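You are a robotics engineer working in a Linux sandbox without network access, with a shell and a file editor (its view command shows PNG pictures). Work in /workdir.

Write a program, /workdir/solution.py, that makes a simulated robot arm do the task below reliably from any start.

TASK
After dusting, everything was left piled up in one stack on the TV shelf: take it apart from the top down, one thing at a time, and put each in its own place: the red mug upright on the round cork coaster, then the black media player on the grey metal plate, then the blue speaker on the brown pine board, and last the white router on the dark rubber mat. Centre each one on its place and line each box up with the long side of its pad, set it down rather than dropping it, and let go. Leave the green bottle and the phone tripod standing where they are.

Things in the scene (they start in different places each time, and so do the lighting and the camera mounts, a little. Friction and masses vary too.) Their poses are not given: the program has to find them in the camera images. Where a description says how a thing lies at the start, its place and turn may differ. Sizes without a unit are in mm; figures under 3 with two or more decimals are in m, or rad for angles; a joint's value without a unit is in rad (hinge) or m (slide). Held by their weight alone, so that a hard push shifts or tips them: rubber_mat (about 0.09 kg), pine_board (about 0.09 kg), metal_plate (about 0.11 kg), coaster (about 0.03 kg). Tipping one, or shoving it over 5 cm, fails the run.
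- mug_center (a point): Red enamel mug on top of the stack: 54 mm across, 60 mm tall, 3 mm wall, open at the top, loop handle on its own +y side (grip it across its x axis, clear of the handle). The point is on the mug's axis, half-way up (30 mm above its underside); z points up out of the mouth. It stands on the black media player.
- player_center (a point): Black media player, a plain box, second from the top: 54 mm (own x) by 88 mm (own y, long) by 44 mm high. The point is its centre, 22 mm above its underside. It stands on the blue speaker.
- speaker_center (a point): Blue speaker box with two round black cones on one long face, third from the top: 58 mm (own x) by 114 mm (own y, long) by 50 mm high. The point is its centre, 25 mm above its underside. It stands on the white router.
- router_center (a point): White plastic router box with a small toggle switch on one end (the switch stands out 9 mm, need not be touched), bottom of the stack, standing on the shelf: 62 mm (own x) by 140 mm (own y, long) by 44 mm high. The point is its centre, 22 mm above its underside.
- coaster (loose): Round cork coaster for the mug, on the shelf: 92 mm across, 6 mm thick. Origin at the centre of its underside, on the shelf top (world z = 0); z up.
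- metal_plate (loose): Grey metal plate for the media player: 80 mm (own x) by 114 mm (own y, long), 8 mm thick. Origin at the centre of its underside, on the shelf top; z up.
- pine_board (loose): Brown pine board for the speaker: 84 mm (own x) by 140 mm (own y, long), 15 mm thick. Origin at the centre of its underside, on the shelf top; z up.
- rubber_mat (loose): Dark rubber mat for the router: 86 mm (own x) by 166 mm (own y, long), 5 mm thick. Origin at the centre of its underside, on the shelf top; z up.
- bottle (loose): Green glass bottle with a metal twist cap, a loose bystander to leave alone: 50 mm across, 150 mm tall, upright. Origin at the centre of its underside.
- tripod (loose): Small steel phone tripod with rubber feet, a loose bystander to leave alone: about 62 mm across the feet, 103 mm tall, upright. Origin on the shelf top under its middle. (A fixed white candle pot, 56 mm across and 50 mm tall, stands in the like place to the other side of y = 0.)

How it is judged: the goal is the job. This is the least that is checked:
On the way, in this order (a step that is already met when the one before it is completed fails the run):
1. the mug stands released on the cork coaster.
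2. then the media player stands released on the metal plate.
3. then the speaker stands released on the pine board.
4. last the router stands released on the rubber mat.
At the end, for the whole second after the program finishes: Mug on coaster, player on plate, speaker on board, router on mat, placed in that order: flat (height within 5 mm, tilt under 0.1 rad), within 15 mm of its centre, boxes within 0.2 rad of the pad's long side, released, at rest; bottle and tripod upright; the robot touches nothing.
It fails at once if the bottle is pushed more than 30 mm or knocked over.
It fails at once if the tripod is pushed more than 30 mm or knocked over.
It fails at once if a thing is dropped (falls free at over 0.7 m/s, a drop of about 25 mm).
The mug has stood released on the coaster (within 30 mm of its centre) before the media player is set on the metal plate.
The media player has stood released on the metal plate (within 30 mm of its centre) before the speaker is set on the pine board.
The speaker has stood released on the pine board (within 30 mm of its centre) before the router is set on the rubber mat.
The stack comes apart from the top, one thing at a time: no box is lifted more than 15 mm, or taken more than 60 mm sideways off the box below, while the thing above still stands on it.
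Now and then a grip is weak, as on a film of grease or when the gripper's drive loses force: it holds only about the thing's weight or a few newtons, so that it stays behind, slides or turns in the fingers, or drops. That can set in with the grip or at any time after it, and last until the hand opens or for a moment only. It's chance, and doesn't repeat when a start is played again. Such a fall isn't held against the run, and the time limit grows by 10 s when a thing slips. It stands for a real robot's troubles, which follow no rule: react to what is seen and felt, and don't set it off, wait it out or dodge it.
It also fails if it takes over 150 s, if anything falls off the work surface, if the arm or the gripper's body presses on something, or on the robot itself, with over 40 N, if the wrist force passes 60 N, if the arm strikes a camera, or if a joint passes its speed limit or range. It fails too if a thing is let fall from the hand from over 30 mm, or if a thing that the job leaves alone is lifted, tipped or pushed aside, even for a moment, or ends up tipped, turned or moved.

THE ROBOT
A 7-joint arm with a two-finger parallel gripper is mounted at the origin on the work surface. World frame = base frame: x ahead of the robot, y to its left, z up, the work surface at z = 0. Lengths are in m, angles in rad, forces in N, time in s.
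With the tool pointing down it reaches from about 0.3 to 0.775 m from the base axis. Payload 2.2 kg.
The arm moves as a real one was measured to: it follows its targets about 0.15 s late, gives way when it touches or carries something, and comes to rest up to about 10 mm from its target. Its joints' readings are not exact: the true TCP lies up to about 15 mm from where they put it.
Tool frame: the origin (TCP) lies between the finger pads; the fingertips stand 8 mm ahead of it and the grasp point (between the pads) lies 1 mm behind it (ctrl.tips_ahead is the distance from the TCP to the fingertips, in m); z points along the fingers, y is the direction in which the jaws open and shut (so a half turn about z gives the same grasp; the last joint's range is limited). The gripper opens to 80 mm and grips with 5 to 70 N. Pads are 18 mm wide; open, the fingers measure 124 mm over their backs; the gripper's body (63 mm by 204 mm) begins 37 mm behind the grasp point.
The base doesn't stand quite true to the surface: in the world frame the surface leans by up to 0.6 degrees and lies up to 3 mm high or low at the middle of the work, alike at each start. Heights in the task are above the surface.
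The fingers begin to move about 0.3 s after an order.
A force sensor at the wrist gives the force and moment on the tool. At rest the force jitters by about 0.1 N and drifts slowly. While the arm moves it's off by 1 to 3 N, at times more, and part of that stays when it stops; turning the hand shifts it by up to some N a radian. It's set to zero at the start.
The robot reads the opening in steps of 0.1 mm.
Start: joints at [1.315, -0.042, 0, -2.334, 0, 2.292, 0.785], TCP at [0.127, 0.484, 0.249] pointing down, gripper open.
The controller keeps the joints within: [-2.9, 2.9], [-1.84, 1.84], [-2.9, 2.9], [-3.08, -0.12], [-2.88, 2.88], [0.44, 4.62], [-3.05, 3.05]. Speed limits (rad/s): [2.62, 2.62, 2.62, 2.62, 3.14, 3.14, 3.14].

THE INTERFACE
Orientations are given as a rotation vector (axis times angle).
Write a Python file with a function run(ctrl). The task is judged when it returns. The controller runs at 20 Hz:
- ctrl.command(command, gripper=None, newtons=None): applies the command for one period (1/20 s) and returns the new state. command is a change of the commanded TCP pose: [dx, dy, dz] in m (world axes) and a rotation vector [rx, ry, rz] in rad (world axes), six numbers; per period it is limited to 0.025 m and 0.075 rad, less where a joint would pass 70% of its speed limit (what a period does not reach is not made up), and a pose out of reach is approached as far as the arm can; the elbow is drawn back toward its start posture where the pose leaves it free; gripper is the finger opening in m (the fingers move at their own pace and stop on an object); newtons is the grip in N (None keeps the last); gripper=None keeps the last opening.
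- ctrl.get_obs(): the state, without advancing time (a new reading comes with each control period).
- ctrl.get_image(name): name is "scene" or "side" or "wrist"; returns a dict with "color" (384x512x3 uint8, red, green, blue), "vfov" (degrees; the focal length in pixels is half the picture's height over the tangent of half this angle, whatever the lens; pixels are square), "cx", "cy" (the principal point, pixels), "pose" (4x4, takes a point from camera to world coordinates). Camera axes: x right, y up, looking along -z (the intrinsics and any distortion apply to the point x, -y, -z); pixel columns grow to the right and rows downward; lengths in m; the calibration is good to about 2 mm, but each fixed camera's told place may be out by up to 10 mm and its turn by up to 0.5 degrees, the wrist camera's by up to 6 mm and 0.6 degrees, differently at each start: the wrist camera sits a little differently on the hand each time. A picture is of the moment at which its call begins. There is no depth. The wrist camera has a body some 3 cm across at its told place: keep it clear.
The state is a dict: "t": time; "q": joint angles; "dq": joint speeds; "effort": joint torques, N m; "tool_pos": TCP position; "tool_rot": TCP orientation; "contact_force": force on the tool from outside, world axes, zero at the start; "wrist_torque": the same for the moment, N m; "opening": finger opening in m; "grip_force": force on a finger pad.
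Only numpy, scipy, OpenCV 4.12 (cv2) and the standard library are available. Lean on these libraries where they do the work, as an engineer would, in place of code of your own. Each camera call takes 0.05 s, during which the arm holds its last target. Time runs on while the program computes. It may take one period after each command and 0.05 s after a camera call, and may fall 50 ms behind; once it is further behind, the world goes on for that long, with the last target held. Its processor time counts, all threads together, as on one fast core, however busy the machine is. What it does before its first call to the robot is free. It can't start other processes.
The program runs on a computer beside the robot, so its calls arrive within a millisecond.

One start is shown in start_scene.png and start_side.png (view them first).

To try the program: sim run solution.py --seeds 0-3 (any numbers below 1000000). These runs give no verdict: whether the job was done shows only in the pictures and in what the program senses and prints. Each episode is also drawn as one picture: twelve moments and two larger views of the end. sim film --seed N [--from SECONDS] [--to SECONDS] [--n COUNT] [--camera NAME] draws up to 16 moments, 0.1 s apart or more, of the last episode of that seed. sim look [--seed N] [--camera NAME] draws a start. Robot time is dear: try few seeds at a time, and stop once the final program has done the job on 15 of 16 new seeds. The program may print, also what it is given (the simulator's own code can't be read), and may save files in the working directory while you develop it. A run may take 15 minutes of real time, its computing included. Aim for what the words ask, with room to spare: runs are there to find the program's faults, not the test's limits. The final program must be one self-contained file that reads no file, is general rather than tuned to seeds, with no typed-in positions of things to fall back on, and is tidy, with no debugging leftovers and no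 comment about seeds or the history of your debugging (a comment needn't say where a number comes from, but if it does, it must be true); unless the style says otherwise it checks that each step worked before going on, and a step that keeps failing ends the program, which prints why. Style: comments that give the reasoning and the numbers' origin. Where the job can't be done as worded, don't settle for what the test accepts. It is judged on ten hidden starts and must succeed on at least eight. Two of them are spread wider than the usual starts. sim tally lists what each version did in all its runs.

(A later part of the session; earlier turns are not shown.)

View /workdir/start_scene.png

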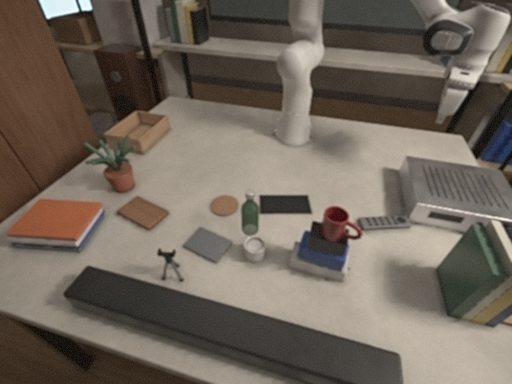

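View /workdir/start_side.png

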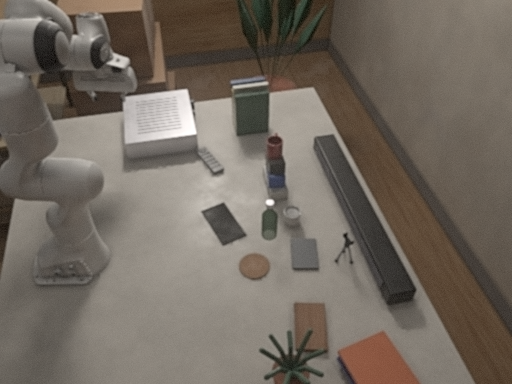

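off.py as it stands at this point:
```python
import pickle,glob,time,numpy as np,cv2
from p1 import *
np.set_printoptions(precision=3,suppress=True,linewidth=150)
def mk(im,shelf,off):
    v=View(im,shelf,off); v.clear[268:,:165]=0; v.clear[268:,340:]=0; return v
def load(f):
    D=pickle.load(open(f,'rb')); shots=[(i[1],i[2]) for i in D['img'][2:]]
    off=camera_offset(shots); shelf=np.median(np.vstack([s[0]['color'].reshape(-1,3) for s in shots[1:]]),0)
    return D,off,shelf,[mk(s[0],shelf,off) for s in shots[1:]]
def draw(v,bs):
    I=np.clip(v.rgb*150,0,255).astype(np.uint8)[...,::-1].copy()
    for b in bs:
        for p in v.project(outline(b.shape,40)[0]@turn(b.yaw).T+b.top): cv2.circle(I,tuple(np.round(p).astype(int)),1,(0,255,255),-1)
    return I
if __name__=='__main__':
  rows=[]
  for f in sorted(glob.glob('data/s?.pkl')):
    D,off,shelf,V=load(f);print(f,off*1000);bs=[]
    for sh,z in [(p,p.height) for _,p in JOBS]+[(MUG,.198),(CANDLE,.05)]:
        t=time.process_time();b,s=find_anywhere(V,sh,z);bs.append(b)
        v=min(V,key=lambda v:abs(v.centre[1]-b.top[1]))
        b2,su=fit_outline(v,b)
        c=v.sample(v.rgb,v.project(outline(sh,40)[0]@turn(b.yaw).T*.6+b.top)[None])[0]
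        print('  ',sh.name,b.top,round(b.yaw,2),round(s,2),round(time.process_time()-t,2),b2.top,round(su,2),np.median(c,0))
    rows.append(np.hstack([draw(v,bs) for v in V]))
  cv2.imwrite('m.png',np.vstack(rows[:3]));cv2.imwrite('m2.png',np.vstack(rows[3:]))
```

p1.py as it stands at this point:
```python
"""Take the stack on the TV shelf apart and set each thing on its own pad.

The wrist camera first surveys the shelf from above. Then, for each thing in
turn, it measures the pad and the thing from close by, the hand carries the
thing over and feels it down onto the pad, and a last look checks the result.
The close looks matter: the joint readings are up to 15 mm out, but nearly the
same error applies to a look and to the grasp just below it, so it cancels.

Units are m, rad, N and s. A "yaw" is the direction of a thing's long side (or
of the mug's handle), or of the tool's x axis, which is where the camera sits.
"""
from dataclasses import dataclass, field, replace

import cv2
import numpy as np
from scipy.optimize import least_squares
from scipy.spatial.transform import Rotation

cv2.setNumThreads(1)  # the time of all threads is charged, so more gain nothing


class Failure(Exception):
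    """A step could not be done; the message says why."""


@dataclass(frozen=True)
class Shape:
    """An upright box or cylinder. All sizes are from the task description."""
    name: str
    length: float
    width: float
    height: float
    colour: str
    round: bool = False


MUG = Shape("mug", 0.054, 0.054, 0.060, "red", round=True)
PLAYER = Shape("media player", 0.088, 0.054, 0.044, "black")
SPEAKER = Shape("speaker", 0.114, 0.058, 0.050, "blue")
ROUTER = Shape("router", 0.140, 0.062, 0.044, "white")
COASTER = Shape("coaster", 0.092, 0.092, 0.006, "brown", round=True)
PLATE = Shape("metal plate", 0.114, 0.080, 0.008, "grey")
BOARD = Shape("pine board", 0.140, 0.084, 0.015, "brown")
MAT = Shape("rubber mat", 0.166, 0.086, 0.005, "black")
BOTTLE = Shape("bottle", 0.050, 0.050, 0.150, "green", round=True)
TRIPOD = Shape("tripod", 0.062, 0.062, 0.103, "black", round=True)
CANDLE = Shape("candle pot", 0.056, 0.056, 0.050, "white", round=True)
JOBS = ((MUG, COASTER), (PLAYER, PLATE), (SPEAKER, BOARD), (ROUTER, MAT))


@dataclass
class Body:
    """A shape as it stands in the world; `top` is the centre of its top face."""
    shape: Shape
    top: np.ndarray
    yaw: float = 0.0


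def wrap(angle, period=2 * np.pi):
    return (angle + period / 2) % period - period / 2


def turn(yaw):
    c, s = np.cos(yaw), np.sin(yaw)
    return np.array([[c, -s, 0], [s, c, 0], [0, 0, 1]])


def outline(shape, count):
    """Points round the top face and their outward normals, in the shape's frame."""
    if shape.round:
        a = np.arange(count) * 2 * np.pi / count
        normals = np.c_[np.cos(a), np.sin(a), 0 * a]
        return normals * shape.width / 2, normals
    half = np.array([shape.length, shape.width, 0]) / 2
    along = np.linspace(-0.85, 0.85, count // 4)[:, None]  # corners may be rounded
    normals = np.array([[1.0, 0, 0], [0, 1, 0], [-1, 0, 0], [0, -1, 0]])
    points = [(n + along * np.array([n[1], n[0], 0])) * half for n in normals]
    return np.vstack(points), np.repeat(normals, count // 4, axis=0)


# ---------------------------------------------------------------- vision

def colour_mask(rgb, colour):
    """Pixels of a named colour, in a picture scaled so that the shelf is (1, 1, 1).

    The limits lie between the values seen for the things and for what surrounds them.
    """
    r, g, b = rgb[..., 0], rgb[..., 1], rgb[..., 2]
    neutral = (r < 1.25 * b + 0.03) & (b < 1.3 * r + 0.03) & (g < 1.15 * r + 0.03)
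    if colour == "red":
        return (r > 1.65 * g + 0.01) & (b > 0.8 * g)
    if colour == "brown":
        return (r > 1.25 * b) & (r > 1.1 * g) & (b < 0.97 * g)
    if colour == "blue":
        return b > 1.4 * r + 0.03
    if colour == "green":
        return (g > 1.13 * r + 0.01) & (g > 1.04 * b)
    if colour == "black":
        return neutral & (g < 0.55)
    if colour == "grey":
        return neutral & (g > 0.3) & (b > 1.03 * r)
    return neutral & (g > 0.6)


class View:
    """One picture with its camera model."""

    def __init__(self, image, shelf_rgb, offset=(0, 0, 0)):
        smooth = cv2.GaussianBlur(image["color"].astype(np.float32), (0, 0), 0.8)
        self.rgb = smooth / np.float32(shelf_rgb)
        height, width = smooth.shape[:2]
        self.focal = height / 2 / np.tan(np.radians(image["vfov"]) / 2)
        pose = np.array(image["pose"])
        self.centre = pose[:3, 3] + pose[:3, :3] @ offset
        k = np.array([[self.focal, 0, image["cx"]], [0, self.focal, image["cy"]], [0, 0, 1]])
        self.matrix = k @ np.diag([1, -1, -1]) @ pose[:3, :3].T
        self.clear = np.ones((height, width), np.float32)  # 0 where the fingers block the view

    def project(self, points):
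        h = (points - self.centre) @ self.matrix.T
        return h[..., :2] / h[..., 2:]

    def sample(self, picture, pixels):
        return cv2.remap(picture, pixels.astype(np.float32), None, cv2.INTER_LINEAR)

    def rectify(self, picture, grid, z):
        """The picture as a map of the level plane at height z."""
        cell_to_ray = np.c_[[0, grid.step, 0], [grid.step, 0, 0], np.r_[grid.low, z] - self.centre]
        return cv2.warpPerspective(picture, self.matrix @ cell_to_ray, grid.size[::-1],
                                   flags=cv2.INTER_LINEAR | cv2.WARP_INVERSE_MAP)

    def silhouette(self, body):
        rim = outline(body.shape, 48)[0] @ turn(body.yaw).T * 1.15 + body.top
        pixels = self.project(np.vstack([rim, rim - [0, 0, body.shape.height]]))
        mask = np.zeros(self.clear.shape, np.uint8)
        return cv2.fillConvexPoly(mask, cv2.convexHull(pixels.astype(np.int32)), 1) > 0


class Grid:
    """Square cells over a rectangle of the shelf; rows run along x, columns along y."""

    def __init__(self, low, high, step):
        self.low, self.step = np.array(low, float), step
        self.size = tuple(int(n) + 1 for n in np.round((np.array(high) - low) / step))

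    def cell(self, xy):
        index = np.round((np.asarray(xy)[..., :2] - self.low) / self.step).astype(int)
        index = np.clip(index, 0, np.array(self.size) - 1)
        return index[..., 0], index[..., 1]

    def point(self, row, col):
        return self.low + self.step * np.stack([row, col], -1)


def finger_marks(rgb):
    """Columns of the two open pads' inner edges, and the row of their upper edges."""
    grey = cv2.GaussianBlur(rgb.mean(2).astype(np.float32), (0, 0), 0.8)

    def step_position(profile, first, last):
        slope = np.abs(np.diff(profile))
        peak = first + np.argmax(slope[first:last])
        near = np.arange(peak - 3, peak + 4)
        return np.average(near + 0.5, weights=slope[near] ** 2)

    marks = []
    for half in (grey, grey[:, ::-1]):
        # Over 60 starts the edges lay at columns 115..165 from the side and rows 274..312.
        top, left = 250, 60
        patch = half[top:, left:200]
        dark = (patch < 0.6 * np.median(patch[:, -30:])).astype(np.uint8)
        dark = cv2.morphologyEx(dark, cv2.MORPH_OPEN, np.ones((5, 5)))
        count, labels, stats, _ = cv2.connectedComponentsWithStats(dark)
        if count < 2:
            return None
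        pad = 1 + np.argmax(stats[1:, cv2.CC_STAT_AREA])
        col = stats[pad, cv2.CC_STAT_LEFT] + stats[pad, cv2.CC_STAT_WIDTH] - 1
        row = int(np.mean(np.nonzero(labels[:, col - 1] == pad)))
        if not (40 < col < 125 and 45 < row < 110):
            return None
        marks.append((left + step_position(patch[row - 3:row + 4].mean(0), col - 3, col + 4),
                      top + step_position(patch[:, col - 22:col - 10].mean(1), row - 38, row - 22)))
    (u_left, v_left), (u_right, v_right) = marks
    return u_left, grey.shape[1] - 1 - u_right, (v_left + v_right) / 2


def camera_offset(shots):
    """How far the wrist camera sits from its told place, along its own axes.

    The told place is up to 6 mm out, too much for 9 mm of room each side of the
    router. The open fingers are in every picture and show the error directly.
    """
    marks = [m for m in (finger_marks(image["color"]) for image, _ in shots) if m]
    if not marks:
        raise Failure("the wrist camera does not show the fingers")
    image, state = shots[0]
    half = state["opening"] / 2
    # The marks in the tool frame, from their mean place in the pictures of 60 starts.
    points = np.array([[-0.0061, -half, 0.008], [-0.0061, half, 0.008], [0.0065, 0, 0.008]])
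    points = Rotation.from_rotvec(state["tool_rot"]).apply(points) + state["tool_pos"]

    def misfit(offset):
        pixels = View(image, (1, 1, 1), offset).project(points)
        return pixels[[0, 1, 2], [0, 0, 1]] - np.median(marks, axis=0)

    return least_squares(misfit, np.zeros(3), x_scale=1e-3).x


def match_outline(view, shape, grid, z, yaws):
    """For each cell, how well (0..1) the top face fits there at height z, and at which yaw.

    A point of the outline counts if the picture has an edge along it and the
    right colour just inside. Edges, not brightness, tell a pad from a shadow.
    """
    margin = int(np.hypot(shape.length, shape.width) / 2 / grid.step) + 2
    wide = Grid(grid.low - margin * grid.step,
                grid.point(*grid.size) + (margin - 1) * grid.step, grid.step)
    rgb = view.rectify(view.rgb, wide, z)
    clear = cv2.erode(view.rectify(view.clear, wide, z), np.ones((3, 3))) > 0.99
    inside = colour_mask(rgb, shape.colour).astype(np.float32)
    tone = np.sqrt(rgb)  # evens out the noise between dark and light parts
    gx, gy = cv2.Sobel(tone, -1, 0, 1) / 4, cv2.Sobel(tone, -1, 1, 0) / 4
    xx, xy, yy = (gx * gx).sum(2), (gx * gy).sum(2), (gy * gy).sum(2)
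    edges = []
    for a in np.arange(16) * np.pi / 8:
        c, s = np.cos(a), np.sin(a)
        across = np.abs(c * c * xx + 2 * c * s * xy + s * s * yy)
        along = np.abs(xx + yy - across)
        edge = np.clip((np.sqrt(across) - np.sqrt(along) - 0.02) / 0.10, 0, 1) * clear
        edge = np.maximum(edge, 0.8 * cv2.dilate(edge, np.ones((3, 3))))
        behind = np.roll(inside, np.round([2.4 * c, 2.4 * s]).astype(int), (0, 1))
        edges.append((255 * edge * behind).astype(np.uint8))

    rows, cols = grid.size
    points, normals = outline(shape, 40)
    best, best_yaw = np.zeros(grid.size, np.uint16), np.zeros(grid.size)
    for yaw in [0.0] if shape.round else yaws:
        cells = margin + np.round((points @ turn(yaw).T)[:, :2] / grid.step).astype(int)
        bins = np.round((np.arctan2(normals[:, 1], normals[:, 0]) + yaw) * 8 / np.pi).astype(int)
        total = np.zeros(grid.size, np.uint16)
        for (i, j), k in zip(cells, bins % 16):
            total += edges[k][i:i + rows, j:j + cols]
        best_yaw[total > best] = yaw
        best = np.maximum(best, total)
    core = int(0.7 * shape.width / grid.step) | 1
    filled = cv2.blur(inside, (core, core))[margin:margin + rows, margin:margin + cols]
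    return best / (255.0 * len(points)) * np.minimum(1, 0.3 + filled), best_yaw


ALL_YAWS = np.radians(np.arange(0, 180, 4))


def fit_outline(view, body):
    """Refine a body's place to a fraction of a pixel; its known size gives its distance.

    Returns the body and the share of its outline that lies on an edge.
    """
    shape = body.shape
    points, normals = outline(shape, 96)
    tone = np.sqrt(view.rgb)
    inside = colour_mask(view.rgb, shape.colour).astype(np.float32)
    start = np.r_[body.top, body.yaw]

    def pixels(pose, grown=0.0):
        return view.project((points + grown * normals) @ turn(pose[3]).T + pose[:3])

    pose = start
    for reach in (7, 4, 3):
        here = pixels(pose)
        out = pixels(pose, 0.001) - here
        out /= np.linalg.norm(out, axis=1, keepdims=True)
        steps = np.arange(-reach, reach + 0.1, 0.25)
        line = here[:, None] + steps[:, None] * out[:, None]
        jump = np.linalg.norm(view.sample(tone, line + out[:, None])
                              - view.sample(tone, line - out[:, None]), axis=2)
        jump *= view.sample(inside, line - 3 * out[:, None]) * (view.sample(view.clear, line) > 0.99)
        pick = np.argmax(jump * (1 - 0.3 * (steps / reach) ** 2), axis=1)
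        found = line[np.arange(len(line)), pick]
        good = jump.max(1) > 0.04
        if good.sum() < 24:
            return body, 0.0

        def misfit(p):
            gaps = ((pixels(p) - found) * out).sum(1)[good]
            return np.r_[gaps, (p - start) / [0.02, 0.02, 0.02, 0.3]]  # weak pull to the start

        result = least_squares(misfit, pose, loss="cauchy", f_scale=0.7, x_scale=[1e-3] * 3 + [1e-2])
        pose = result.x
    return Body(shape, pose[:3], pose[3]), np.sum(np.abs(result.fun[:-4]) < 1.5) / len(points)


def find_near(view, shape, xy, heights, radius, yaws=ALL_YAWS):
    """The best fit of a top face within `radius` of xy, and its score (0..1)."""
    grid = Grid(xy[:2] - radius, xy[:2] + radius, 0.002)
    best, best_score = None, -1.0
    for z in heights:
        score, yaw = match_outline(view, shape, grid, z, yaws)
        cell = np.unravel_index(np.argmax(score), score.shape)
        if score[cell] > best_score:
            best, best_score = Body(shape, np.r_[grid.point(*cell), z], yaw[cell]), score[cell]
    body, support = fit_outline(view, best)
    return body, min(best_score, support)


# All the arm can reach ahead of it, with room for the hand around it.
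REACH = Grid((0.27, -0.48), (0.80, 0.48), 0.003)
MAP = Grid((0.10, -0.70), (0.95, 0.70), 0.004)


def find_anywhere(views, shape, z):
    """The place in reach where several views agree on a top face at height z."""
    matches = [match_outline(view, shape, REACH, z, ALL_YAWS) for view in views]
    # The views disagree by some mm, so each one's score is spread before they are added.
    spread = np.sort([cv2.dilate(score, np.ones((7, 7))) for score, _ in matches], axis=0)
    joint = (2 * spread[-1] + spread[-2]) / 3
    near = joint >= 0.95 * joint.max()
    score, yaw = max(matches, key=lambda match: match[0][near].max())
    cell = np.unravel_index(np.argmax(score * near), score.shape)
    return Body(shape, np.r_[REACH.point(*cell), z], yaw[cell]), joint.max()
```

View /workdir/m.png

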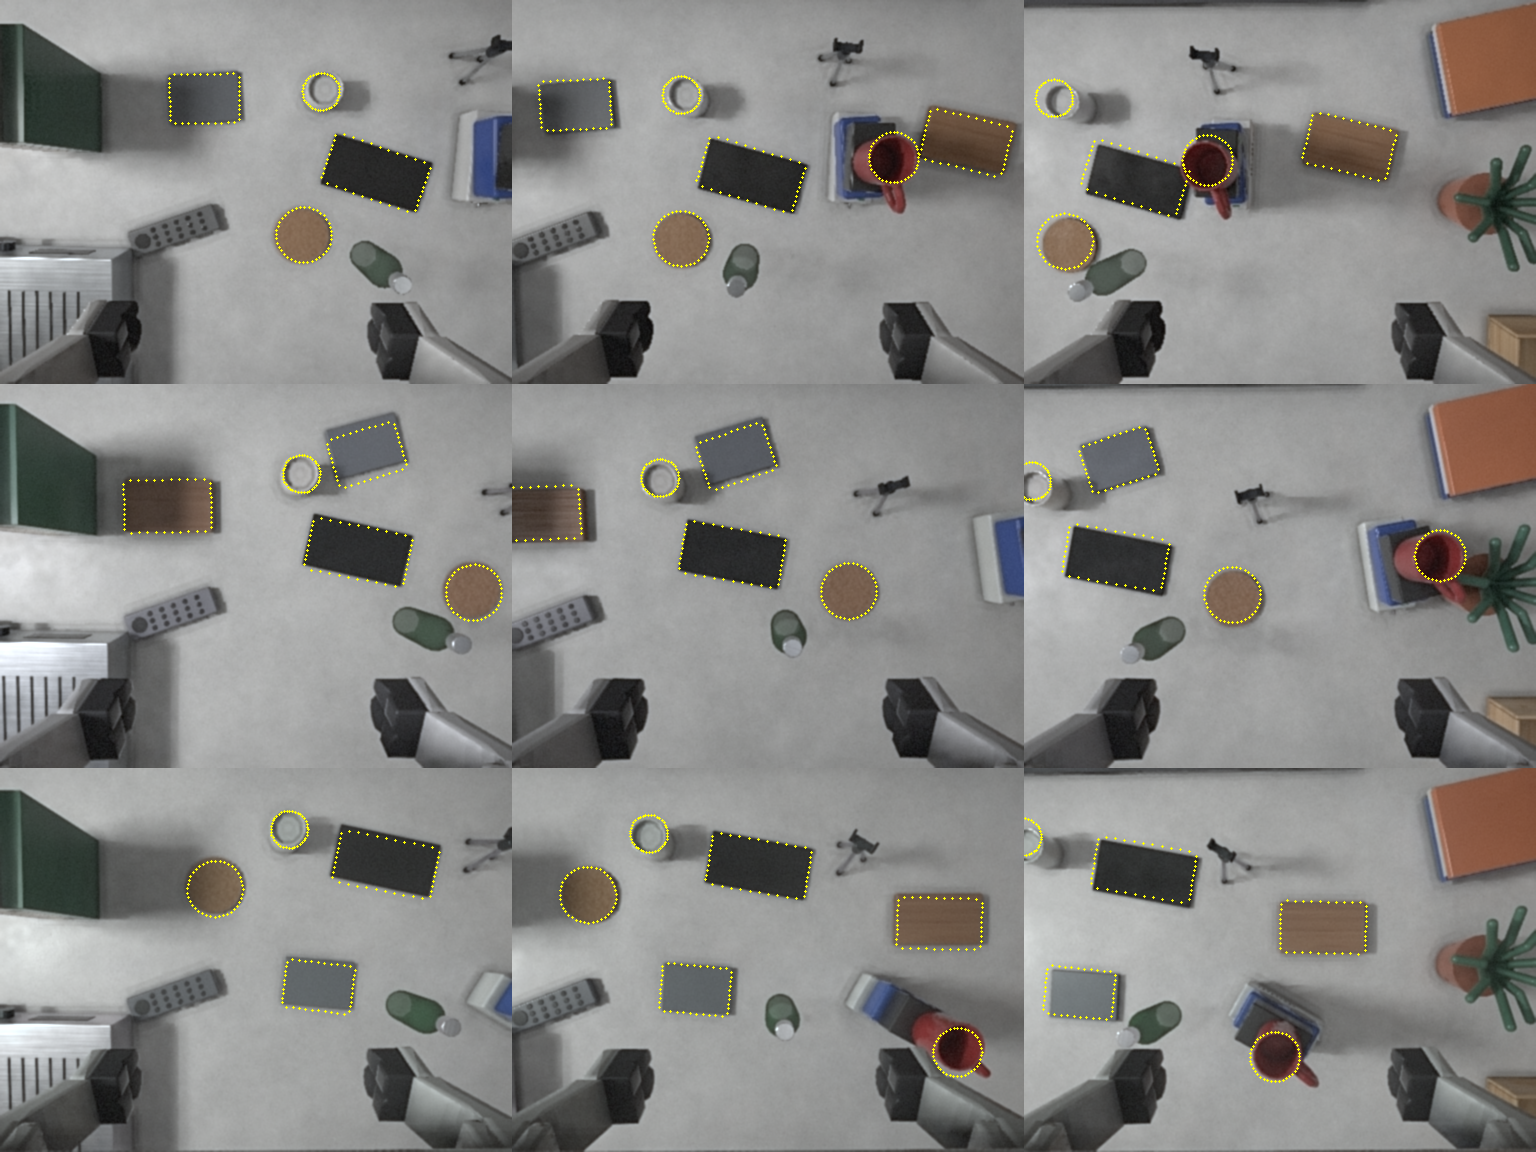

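```bash
cd /workdir; cat > p2.py <<'E'


def carve(views, fixed_views, marked, z, hidden):
    """Cells at height z that show as `marked` in every view that sees them.

    The wrist views all lie on one line, so they cannot bound a thing that runs
    along it; the fixed cameras can, but are too coarse to do more than veto.
    """
    votes, veto = np.zeros(MAP.size, int), np.zeros(MAP.size, bool)
    for view, mask, blind in zip(views + fixed_views, marked, hidden):
        sees = view.rectify(view.clear * ~blind, MAP, z) > 0.99
        hit = view.rectify(mask, MAP, z) > 0
        veto |= sees & ~hit
        if view in views:
            votes += sees & hit
    return (votes >= 2) & ~veto


def find_obstacles(views, fixed_views, pads, stack):
    """Whatever stands up from the shelf, as upright cylinders (x, y, radius, top)."""
    every = views + fixed_views
    hidden = [np.any([v.silhouette(b) for b in stack], axis=0) for v in every]
    on_pads = [np.any([v.silhouette(b) for b in pads], axis=0) for v in every]
    green = [colour_mask(v.rgb, "green") for v in every]
    # A shadow keeps over half the shelf's brightness; the blurred fixed pictures need a looser limit.
    dark = [v.rgb.max(2) < (0.45 if v in views else 0.65) for v in every]

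    def grown(masks):  # by the disagreement between the views
        return [cv2.dilate(m.astype(np.uint8), np.ones((7, 7))) for m in masks]

    def nearest_fit(shape, masks, blind, z):
        """The blob of the right size at height z, placed by the view from most nearly above."""
        cells = carve(views, fixed_views, grown(masks), z, blind).astype(np.uint8)
        _, labels, stats, centres = cv2.connectedComponentsWithStats(cells)
        spots = MAP.point(centres[1:, 1], centres[1:, 0])
        extent = stats[1:, 2:4].max(1) * MAP.step
        fits = (extent < 1.6 * shape.width) & np.all((spots > REACH.low) & (spots < REACH.high - 0.03), axis=1)
        if not fits.any():
            raise Failure(f"cannot find the {shape.name}")
        return spots[np.argmax(stats[1:, cv2.CC_STAT_AREA] * fits)]

    blind = [h | (p & ~g) for h, p, g in zip(hidden, on_pads, green)]
    bottle = nearest_fit(BOTTLE, green, hidden, 0.05)  # half-way up its wide part
    tripod = nearest_fit(TRIPOD, [d & ~g for d, g in zip(dark, grown(green))], blind, 0.095)  # its black clamp
    candle = find_anywhere(views, CANDLE, CANDLE.height)[0].top[:2]
    known = [[*xy, shape.width / 2, shape.height]
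             for xy, shape in ((bottle, BOTTLE), (tripod, TRIPOD), (candle, CANDLE))]

    # The clutter round the edge (plant, books, sound bar) is green or dark too.
    masks = grown([g | d for g, d in zip(green, dark)])
    tops = np.zeros(MAP.size)
    for z in np.arange(0.04, 0.25, 0.02):
        tops[carve(views, fixed_views, masks, z, blind)] = z + 0.01
    rows, cols = np.nonzero(tops[::3, ::3])
    clutter = np.c_[MAP.point(3 * rows, 3 * cols), np.zeros(len(rows)), tops[3 * rows, 3 * cols]]
    for x, y in [bottle, tripod] + [b.top[:2] for b in stack]:
        clutter = clutter[np.hypot(clutter[:, 0] - x, clutter[:, 1] - y) > 0.07]
    return np.vstack([known, clutter])
E
sed -i 's/self.low, self.step = np.array(low, float), step/self.low, self.high, self.step = np.array(low, float), np.array(high, float), step/; s/np.round((np.array(high) - low) \/ step)/np.round((self.high - self.low) \/ step)/' p1.py
cat > off2.py <<'E'
from off import *
exec(open('p2.py').read())
rows=[]
for f in sorted(glob.glob('data/s?.pkl')):
    D,off,shelf,V=load(f)
    pads=[find_anywhere(V,p,p.height)[0] for _,p in JOBS];mug=find_anywhere(V,MUG,.198)[0]
    F=[]
    for k in (0,1):
        v=View(D['img'][k][1],(1,1,1)); 
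        m=v.rectify(v.rgb,REACH,0).reshape(-1,3); F.append(View(D['img'][k][1],np.median(m,0)))
    stack=[Body(Shape('s',.09,.09,.198,'',True),mug.top),Body(Shape('s',.14,.14,.1,'',True),mug.top-[0,0,.098])]
    t=time.process_time();O=find_obstacles(V,F,pads,stack);print(f,O[:3],len(O),time.process_time()-t)
    I=np.clip(V[1].rectify(V[1].rgb,MAP,0)*150,0,255).astype(np.uint8)[...,::-1].copy();I=cv2.resize(I,None,fx=2,fy=2)
    for x,y,r,z in O:
        i,j=MAP.cell([x,y]);cv2.circle(I,(int(2*j),int(2*i)),max(2,int(r/.002)),cv2.applyColorMap(np.uint8([[z*1000]]),cv2.COLORMAP_JET)[0,0].tolist(),1 if r else -1)
    rows.append(I[::-1,::-1])
cv2.imwrite('m.png',np.vstack([np.hstack(rows[i:i+2]) for i in (0,2,4)]))
E
python3 off2.py
```

View /workdir/m.png

```text
Traceback (most recent call last):
  File "/workdir/off2.py", line 12, in <module>
    t=time.process_time();O=find_obstacles(V,F,pads,stack);print(f,O[:3],len(O),time.process_time()-t)
                            ~~~~~~~~~~~~~~^^^^^^^^^^^^^^^^
  File "<string>", line 43, in find_obstacles
  File "<string>", line 39, in nearest_fit
p1.Failure: cannot find the bottle
```

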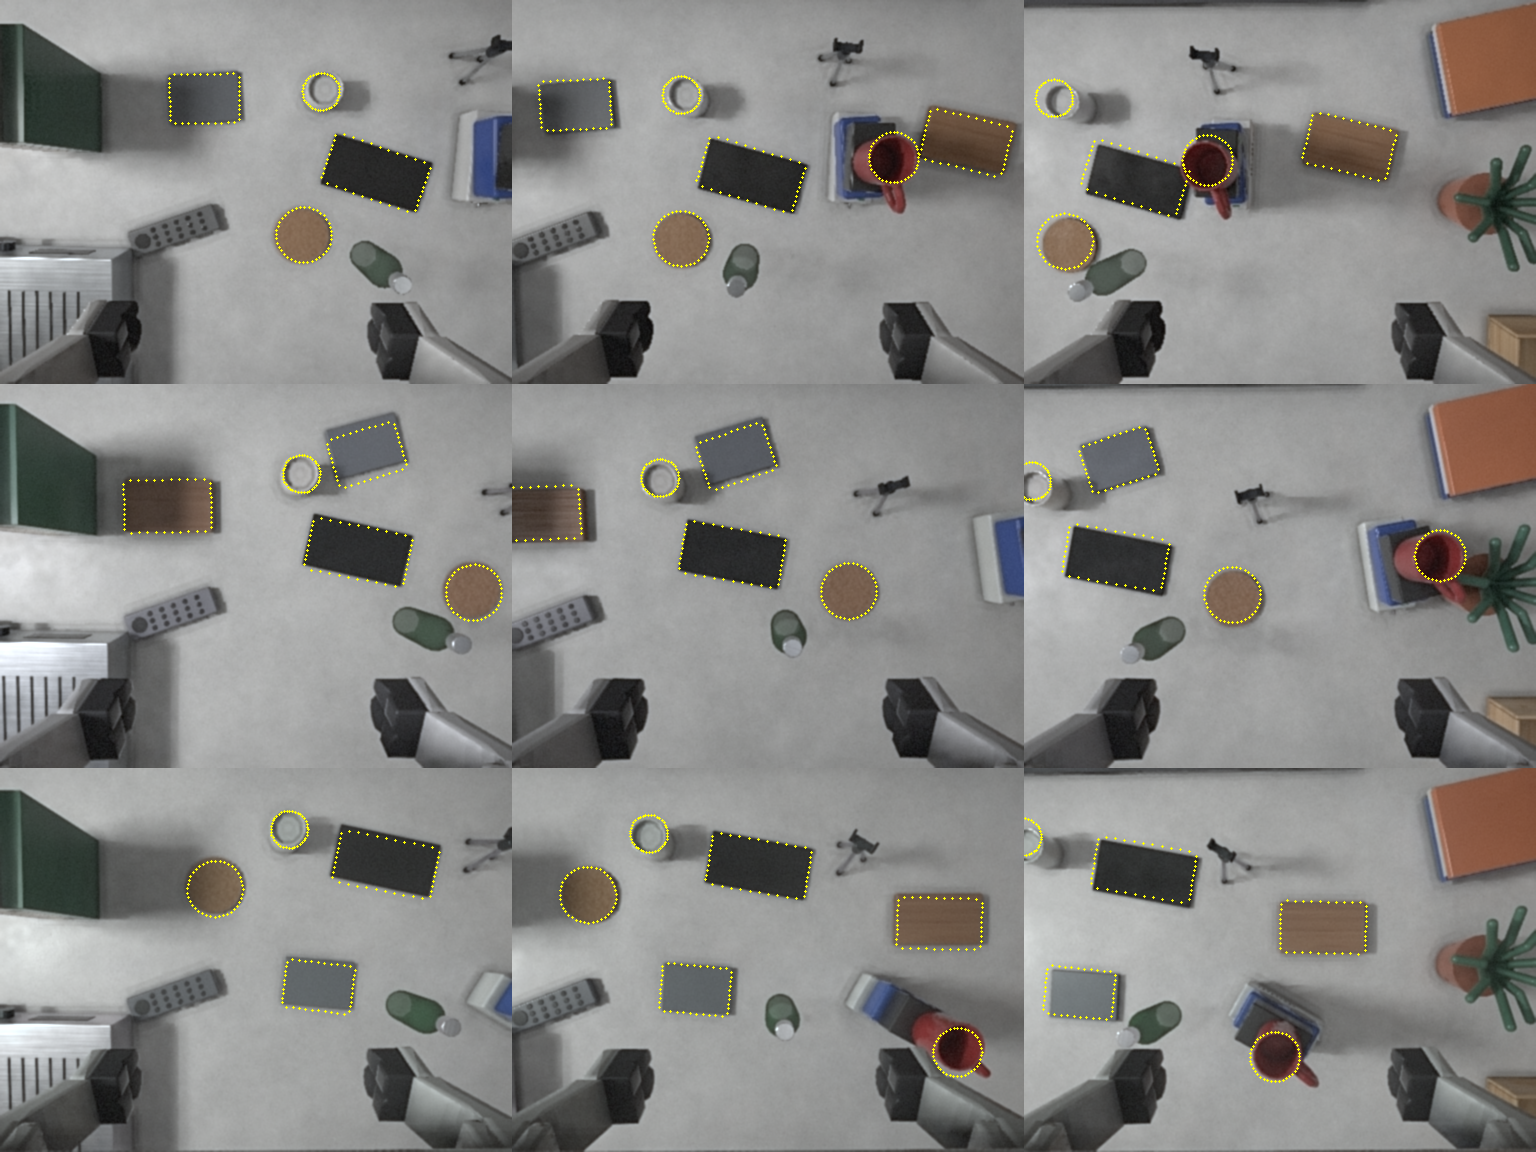

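```bash
cd /workdir; cat > off3.py <<'E'
from off import *
rows=[]
for f in sorted(glob.glob('data/s?.pkl'))[:3]:
    D,off,shelf,V=load(f)
    pads=[find_anywhere(V,p,p.height)[0] for _,p in JOBS]+[find_anywhere(V,MUG,.198)[0]]
    F=[]
    for k in (0,1):
        v=View(D['img'][k][1],(1,1,1)); 
        m=v.rectify(v.rgb,REACH,0).reshape(-1,3); F.append(View(D['img'][k][1],np.median(m,0)))
    r=[]
    for v in F+[V[1]]:
        I=draw(v,pads);I[colour_mask(v.rgb,'green')]=(0,255,0);I[(v.rgb.max(2)<.45)&~colour_mask(v.rgb,'green'),0]=200;r.append(I)
    rows.append(np.hstack(r))
cv2.imwrite('m.png',np.vstack(rows))
E
python3 off3.py
```

View /workdir/m.png

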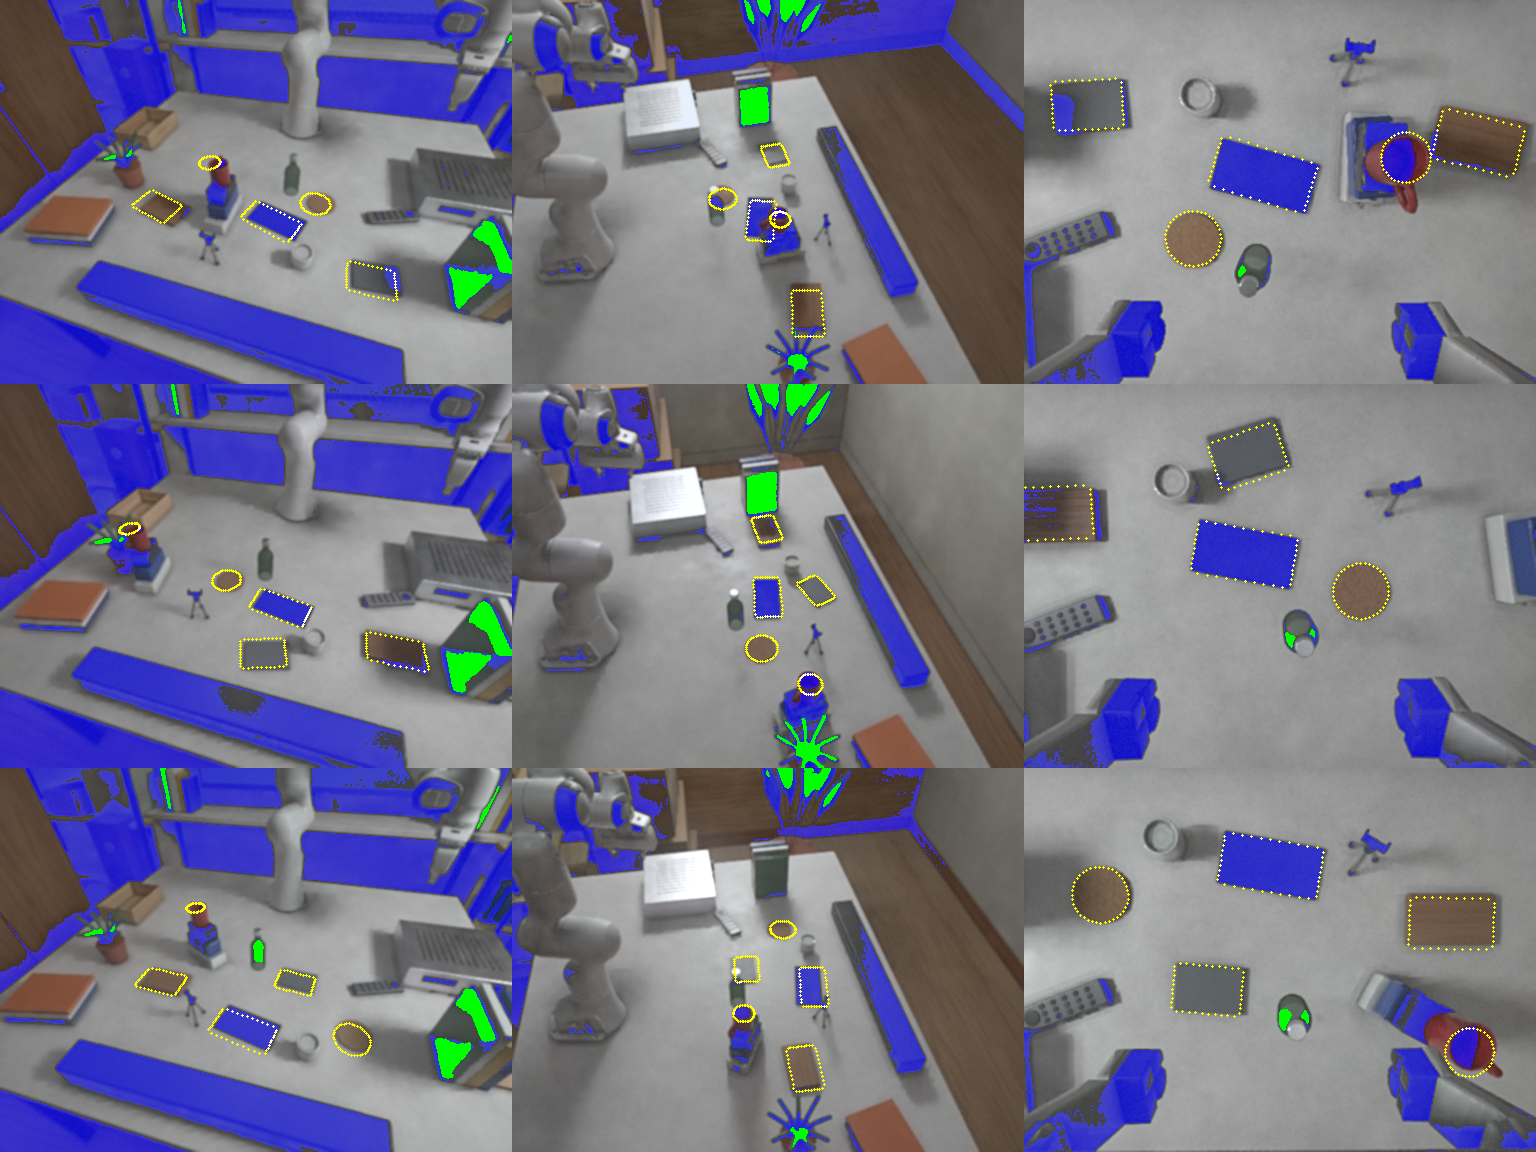

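```bash
cd /workdir; cat > off3.py <<'E'
from off import *
rows=[]
for f in sorted(glob.glob('data/s?.pkl')):
    D,off,shelf,V=load(f)
    r=[]
    for v in V[1:]:
        c=cv2.GaussianBlur(v.rgb,(0,0),1)
        x=(c[...,1]-(c[...,0]+c[...,2])/2)/(c[...,1]+.1)
        y=(c[...,2]-c[...,0])/(c[...,1]+.1)
        r+=[cv2.resize(cv2.applyColorMap(np.clip(128+w*128/.15,0,255).astype(np.uint8),cv2.COLORMAP_JET),None,fx=.75,fy=.75) for w in (x,y)]
    rows.append(np.hstack(r))
    print(np.percentile(x[x>.04],[25,50,75]))
cv2.imwrite('m.png',np.vstack(rows[:5]))
E
python3 off3.py
```

View /workdir/m.png

```text
[0.074 0.122 0.159]
[0.078 0.12  0.151]
[0.084 0.135 0.152]
[0.078 0.133 0.163]
[0.081 0.115 0.154]
[0.081 0.119 0.142]
```

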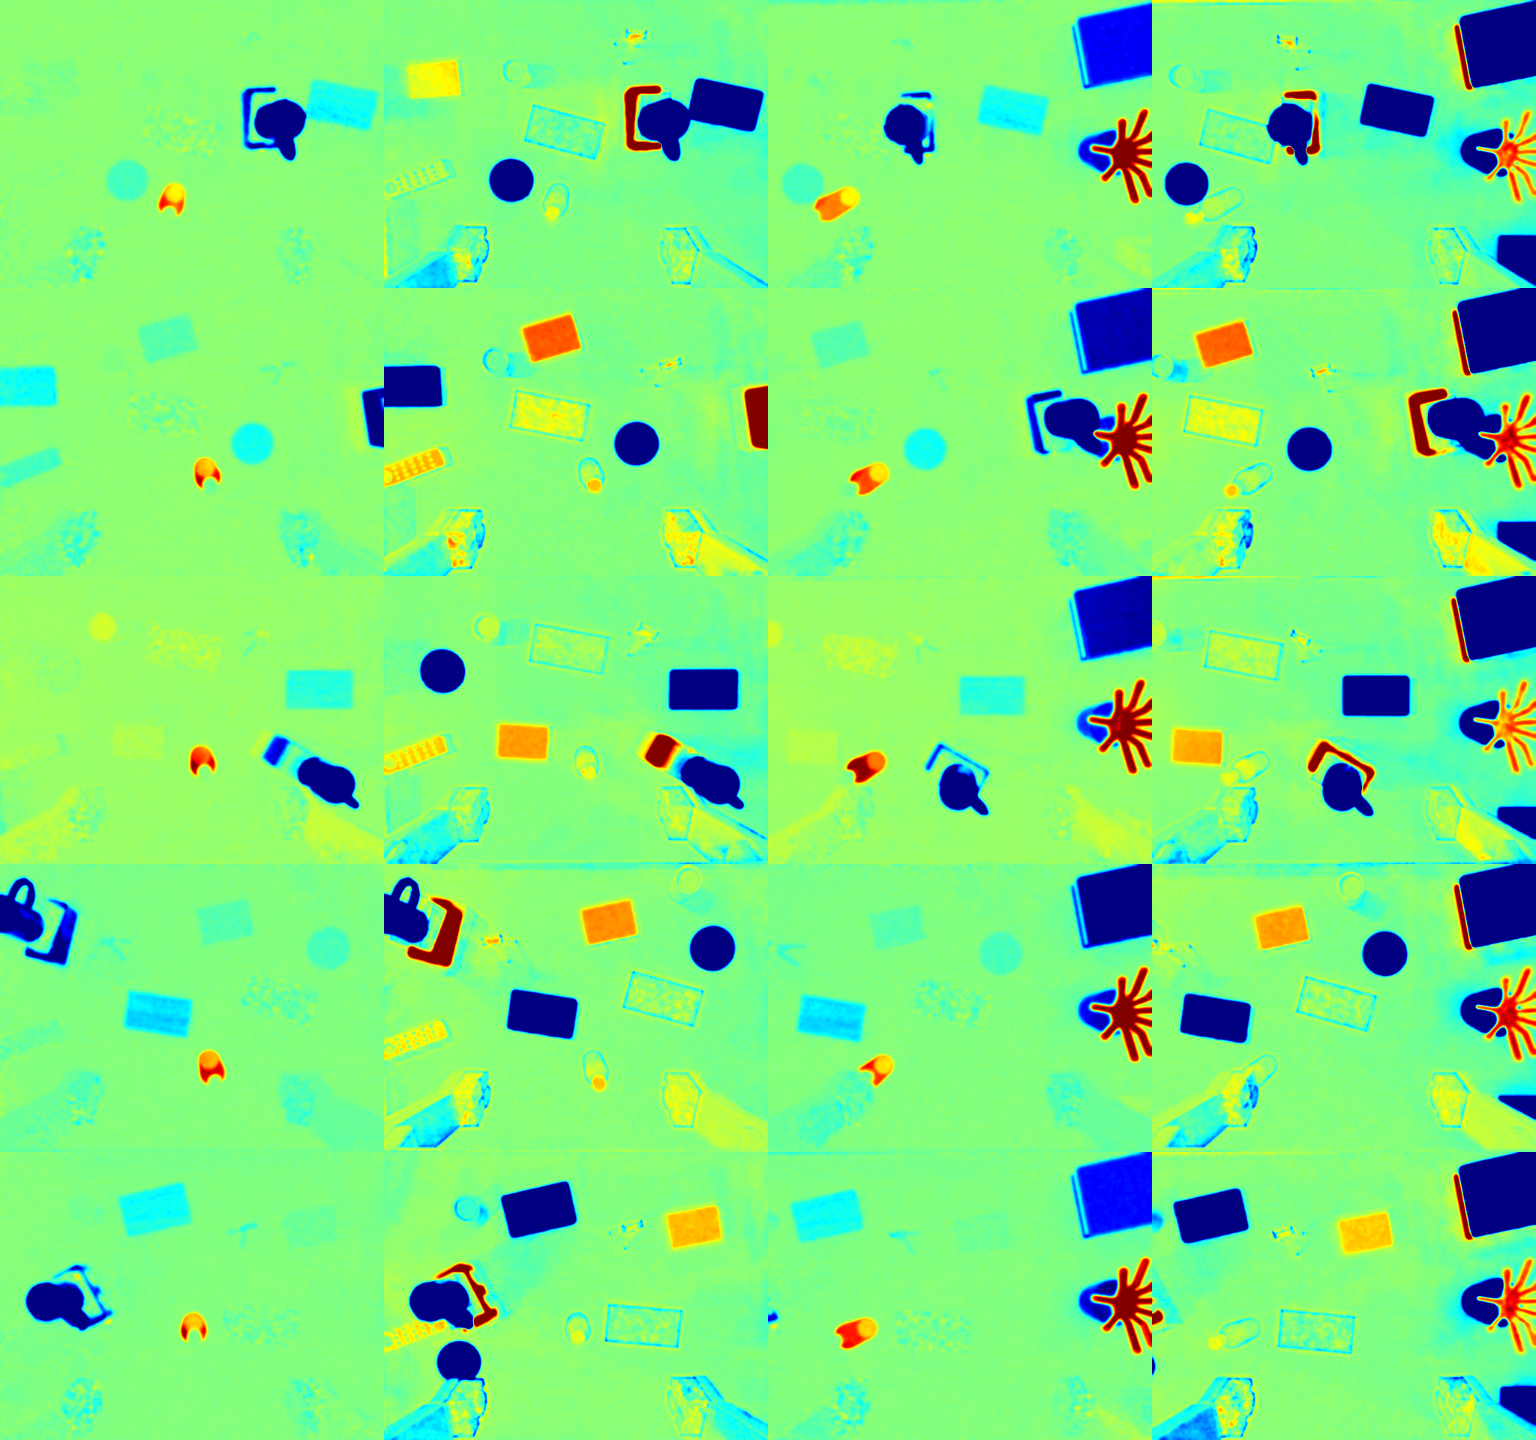

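```bash
cd /workdir; python3 - <<'E'
s=open('p1.py').read()
s=s.replace("return (g > 1.13 * r + 0.01) & (g > 1.04 * b)","return g - (r + b) / 2 > 0.025 * g + 0.008")
s=s.replace("(b > 1.03 * r)","(g < 1.3) & (b > r)")
open('p1.py','w').write(s)
s=open('p2.py').read()
s=s[:s.index('def carve')]+'''def carve(evidence, z):
    """Cells at height z that are marked in every view that sees them, and in at least two.

    `evidence` holds (view, marked pixels, pixels that tell nothing, votes) for each view.
    """
    votes, veto = np.zeros(MAP.size, int), np.zeros(MAP.size, bool)
    for view, marked, blind, weight in evidence:
        sees = view.rectify(view.clear * ~blind, MAP, z) > 0.99
        hit = view.rectify(marked, MAP, z) > 0
        veto |= sees & ~hit
        votes += weight * (sees & hit)
    return (votes >= 2) & ~veto


def find_obstacles(views, fixed_views, pads, stack):
    """Whatever stands up from the shelf, as upright cylinders (x, y, radius, top)."""
    def grown(mask, pixels):  # by the disagreement between the views
        return cv2.dilate(mask.astype(np.uint8), np.ones((pixels, pixels)))

    dark_parts, all_parts = [], []
    for view in views:
        blind = np.any([view.silhouette(body) for body in pads + stack], axis=0)
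        green = cv2.medianBlur(colour_mask(view.rgb, "green").astype(np.uint8), 5) > 0
        dark = view.rgb.max(2) < 0.45  # shadows keep about half the shelf's brightness or more
        dark_parts.append((view, grown(dark & ~blind & (grown(green, 9) == 0), 7), blind, 1))
        all_parts.append((view, grown((dark | green) & ~blind, 5), blind, 1))
    # The wrist views lie on one line, so they cannot bound a thing that runs along
    # it. The fixed cameras can, but are too coarse to do more than veto.
    vetoes = [(view, grown(view.rgb.min(2) < 0.7, 13), view.clear == 0, 0) for view in fixed_views]

    # The tripod's black clamp is the one small dark thing just under its full height.
    clamp = carve(dark_parts + vetoes, TRIPOD.height - 0.008).astype(np.uint8)
    _, _, stats, centres = cv2.connectedComponentsWithStats(clamp)
    spots = MAP.point(centres[1:, 1], centres[1:, 0])
    fits = np.all((spots > REACH.low) & (spots < REACH.high), axis=1)
    fits &= stats[1:, 2:4].max(1) * MAP.step < 1.3 * TRIPOD.width
    if not fits.any():
        raise Failure("cannot find the tripod")
    tripod = spots[np.argmax(stats[1:, cv2.CC_STAT_AREA] * fits)]
    bottle, score = find_anywhere(views, BOTTLE, 0.003)  # its base shows through the glass
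    print(score)
    candle = find_anywhere(views, CANDLE, CANDLE.height)[0]
    known = [[*xy[:2], shape.width / 2, shape.height]
             for xy, shape in ((bottle.top, BOTTLE), (tripod, TRIPOD), (candle.top, CANDLE))]

    # The clutter round the edge (plant, books, sound bar) is green or dark.
    tops = np.zeros(MAP.size)
    for z in np.arange(0.04, 0.25, 0.02):
        tops[carve(all_parts + vetoes, z)] = z + 0.01
    rows, cols = 3 * np.array(np.nonzero(tops[::3, ::3]))
    clutter = np.c_[MAP.point(rows, cols), np.zeros(len(rows)), tops[rows, cols]]
    for xy in (bottle.top, tripod):
        clutter = clutter[np.linalg.norm(clutter[:, :2] - xy[:2], axis=1) > 0.07]
    return np.vstack([known, clutter])
'''
open('p2.py','w').write(s)
E
python3 off2.py
```

View /workdir/m.png

```text
0.9012091503267974
data/s2.pkl [[ 0.405  0.033  0.025  0.15 ]
 [ 0.712 -0.111  0.031  0.103]
 [ 0.663  0.123  0.028  0.05 ]] 15 0.1929128
0.9478104575163399
data/s3.pkl [[ 0.432 -0.036  0.025  0.15 ]
 [ 0.63  -0.179  0.031  0.103]
 [ 0.66   0.153  0.028  0.05 ]] 4 0.18060438000000012
0.9333006535947712
data/s4.pkl [[ 0.42  -0.033  0.025  0.15 ]
 [ 0.668 -0.138  0.031  0.103]
 [ 0.702  0.171  0.028  0.05 ]] 4 0.18217389000000006
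0.8291830065359477
data/s5.pkl [[ 0.39  -0.042  0.025  0.15 ]
 [ 0.633  0.14   0.031  0.103]
 [ 0.759 -0.237  0.028  0.05 ]] 20 0.18511714
0.9244117647058824
data/s6.pkl [[ 0.447 -0.012  0.025  0.15 ]
 [ 0.637 -0.108  0.031  0.103]
 [ 0.693  0.21   0.028  0.05 ]] 11 0.18132289000000057
0.9296732026143791
data/s7.pkl [[ 0.45  -0.015  0.025  0.15 ]
 [ 0.7   -0.19   0.031  0.103]
 [ 0.681  0.144  0.028  0.05 ]] 4 0.1837190599999996
```

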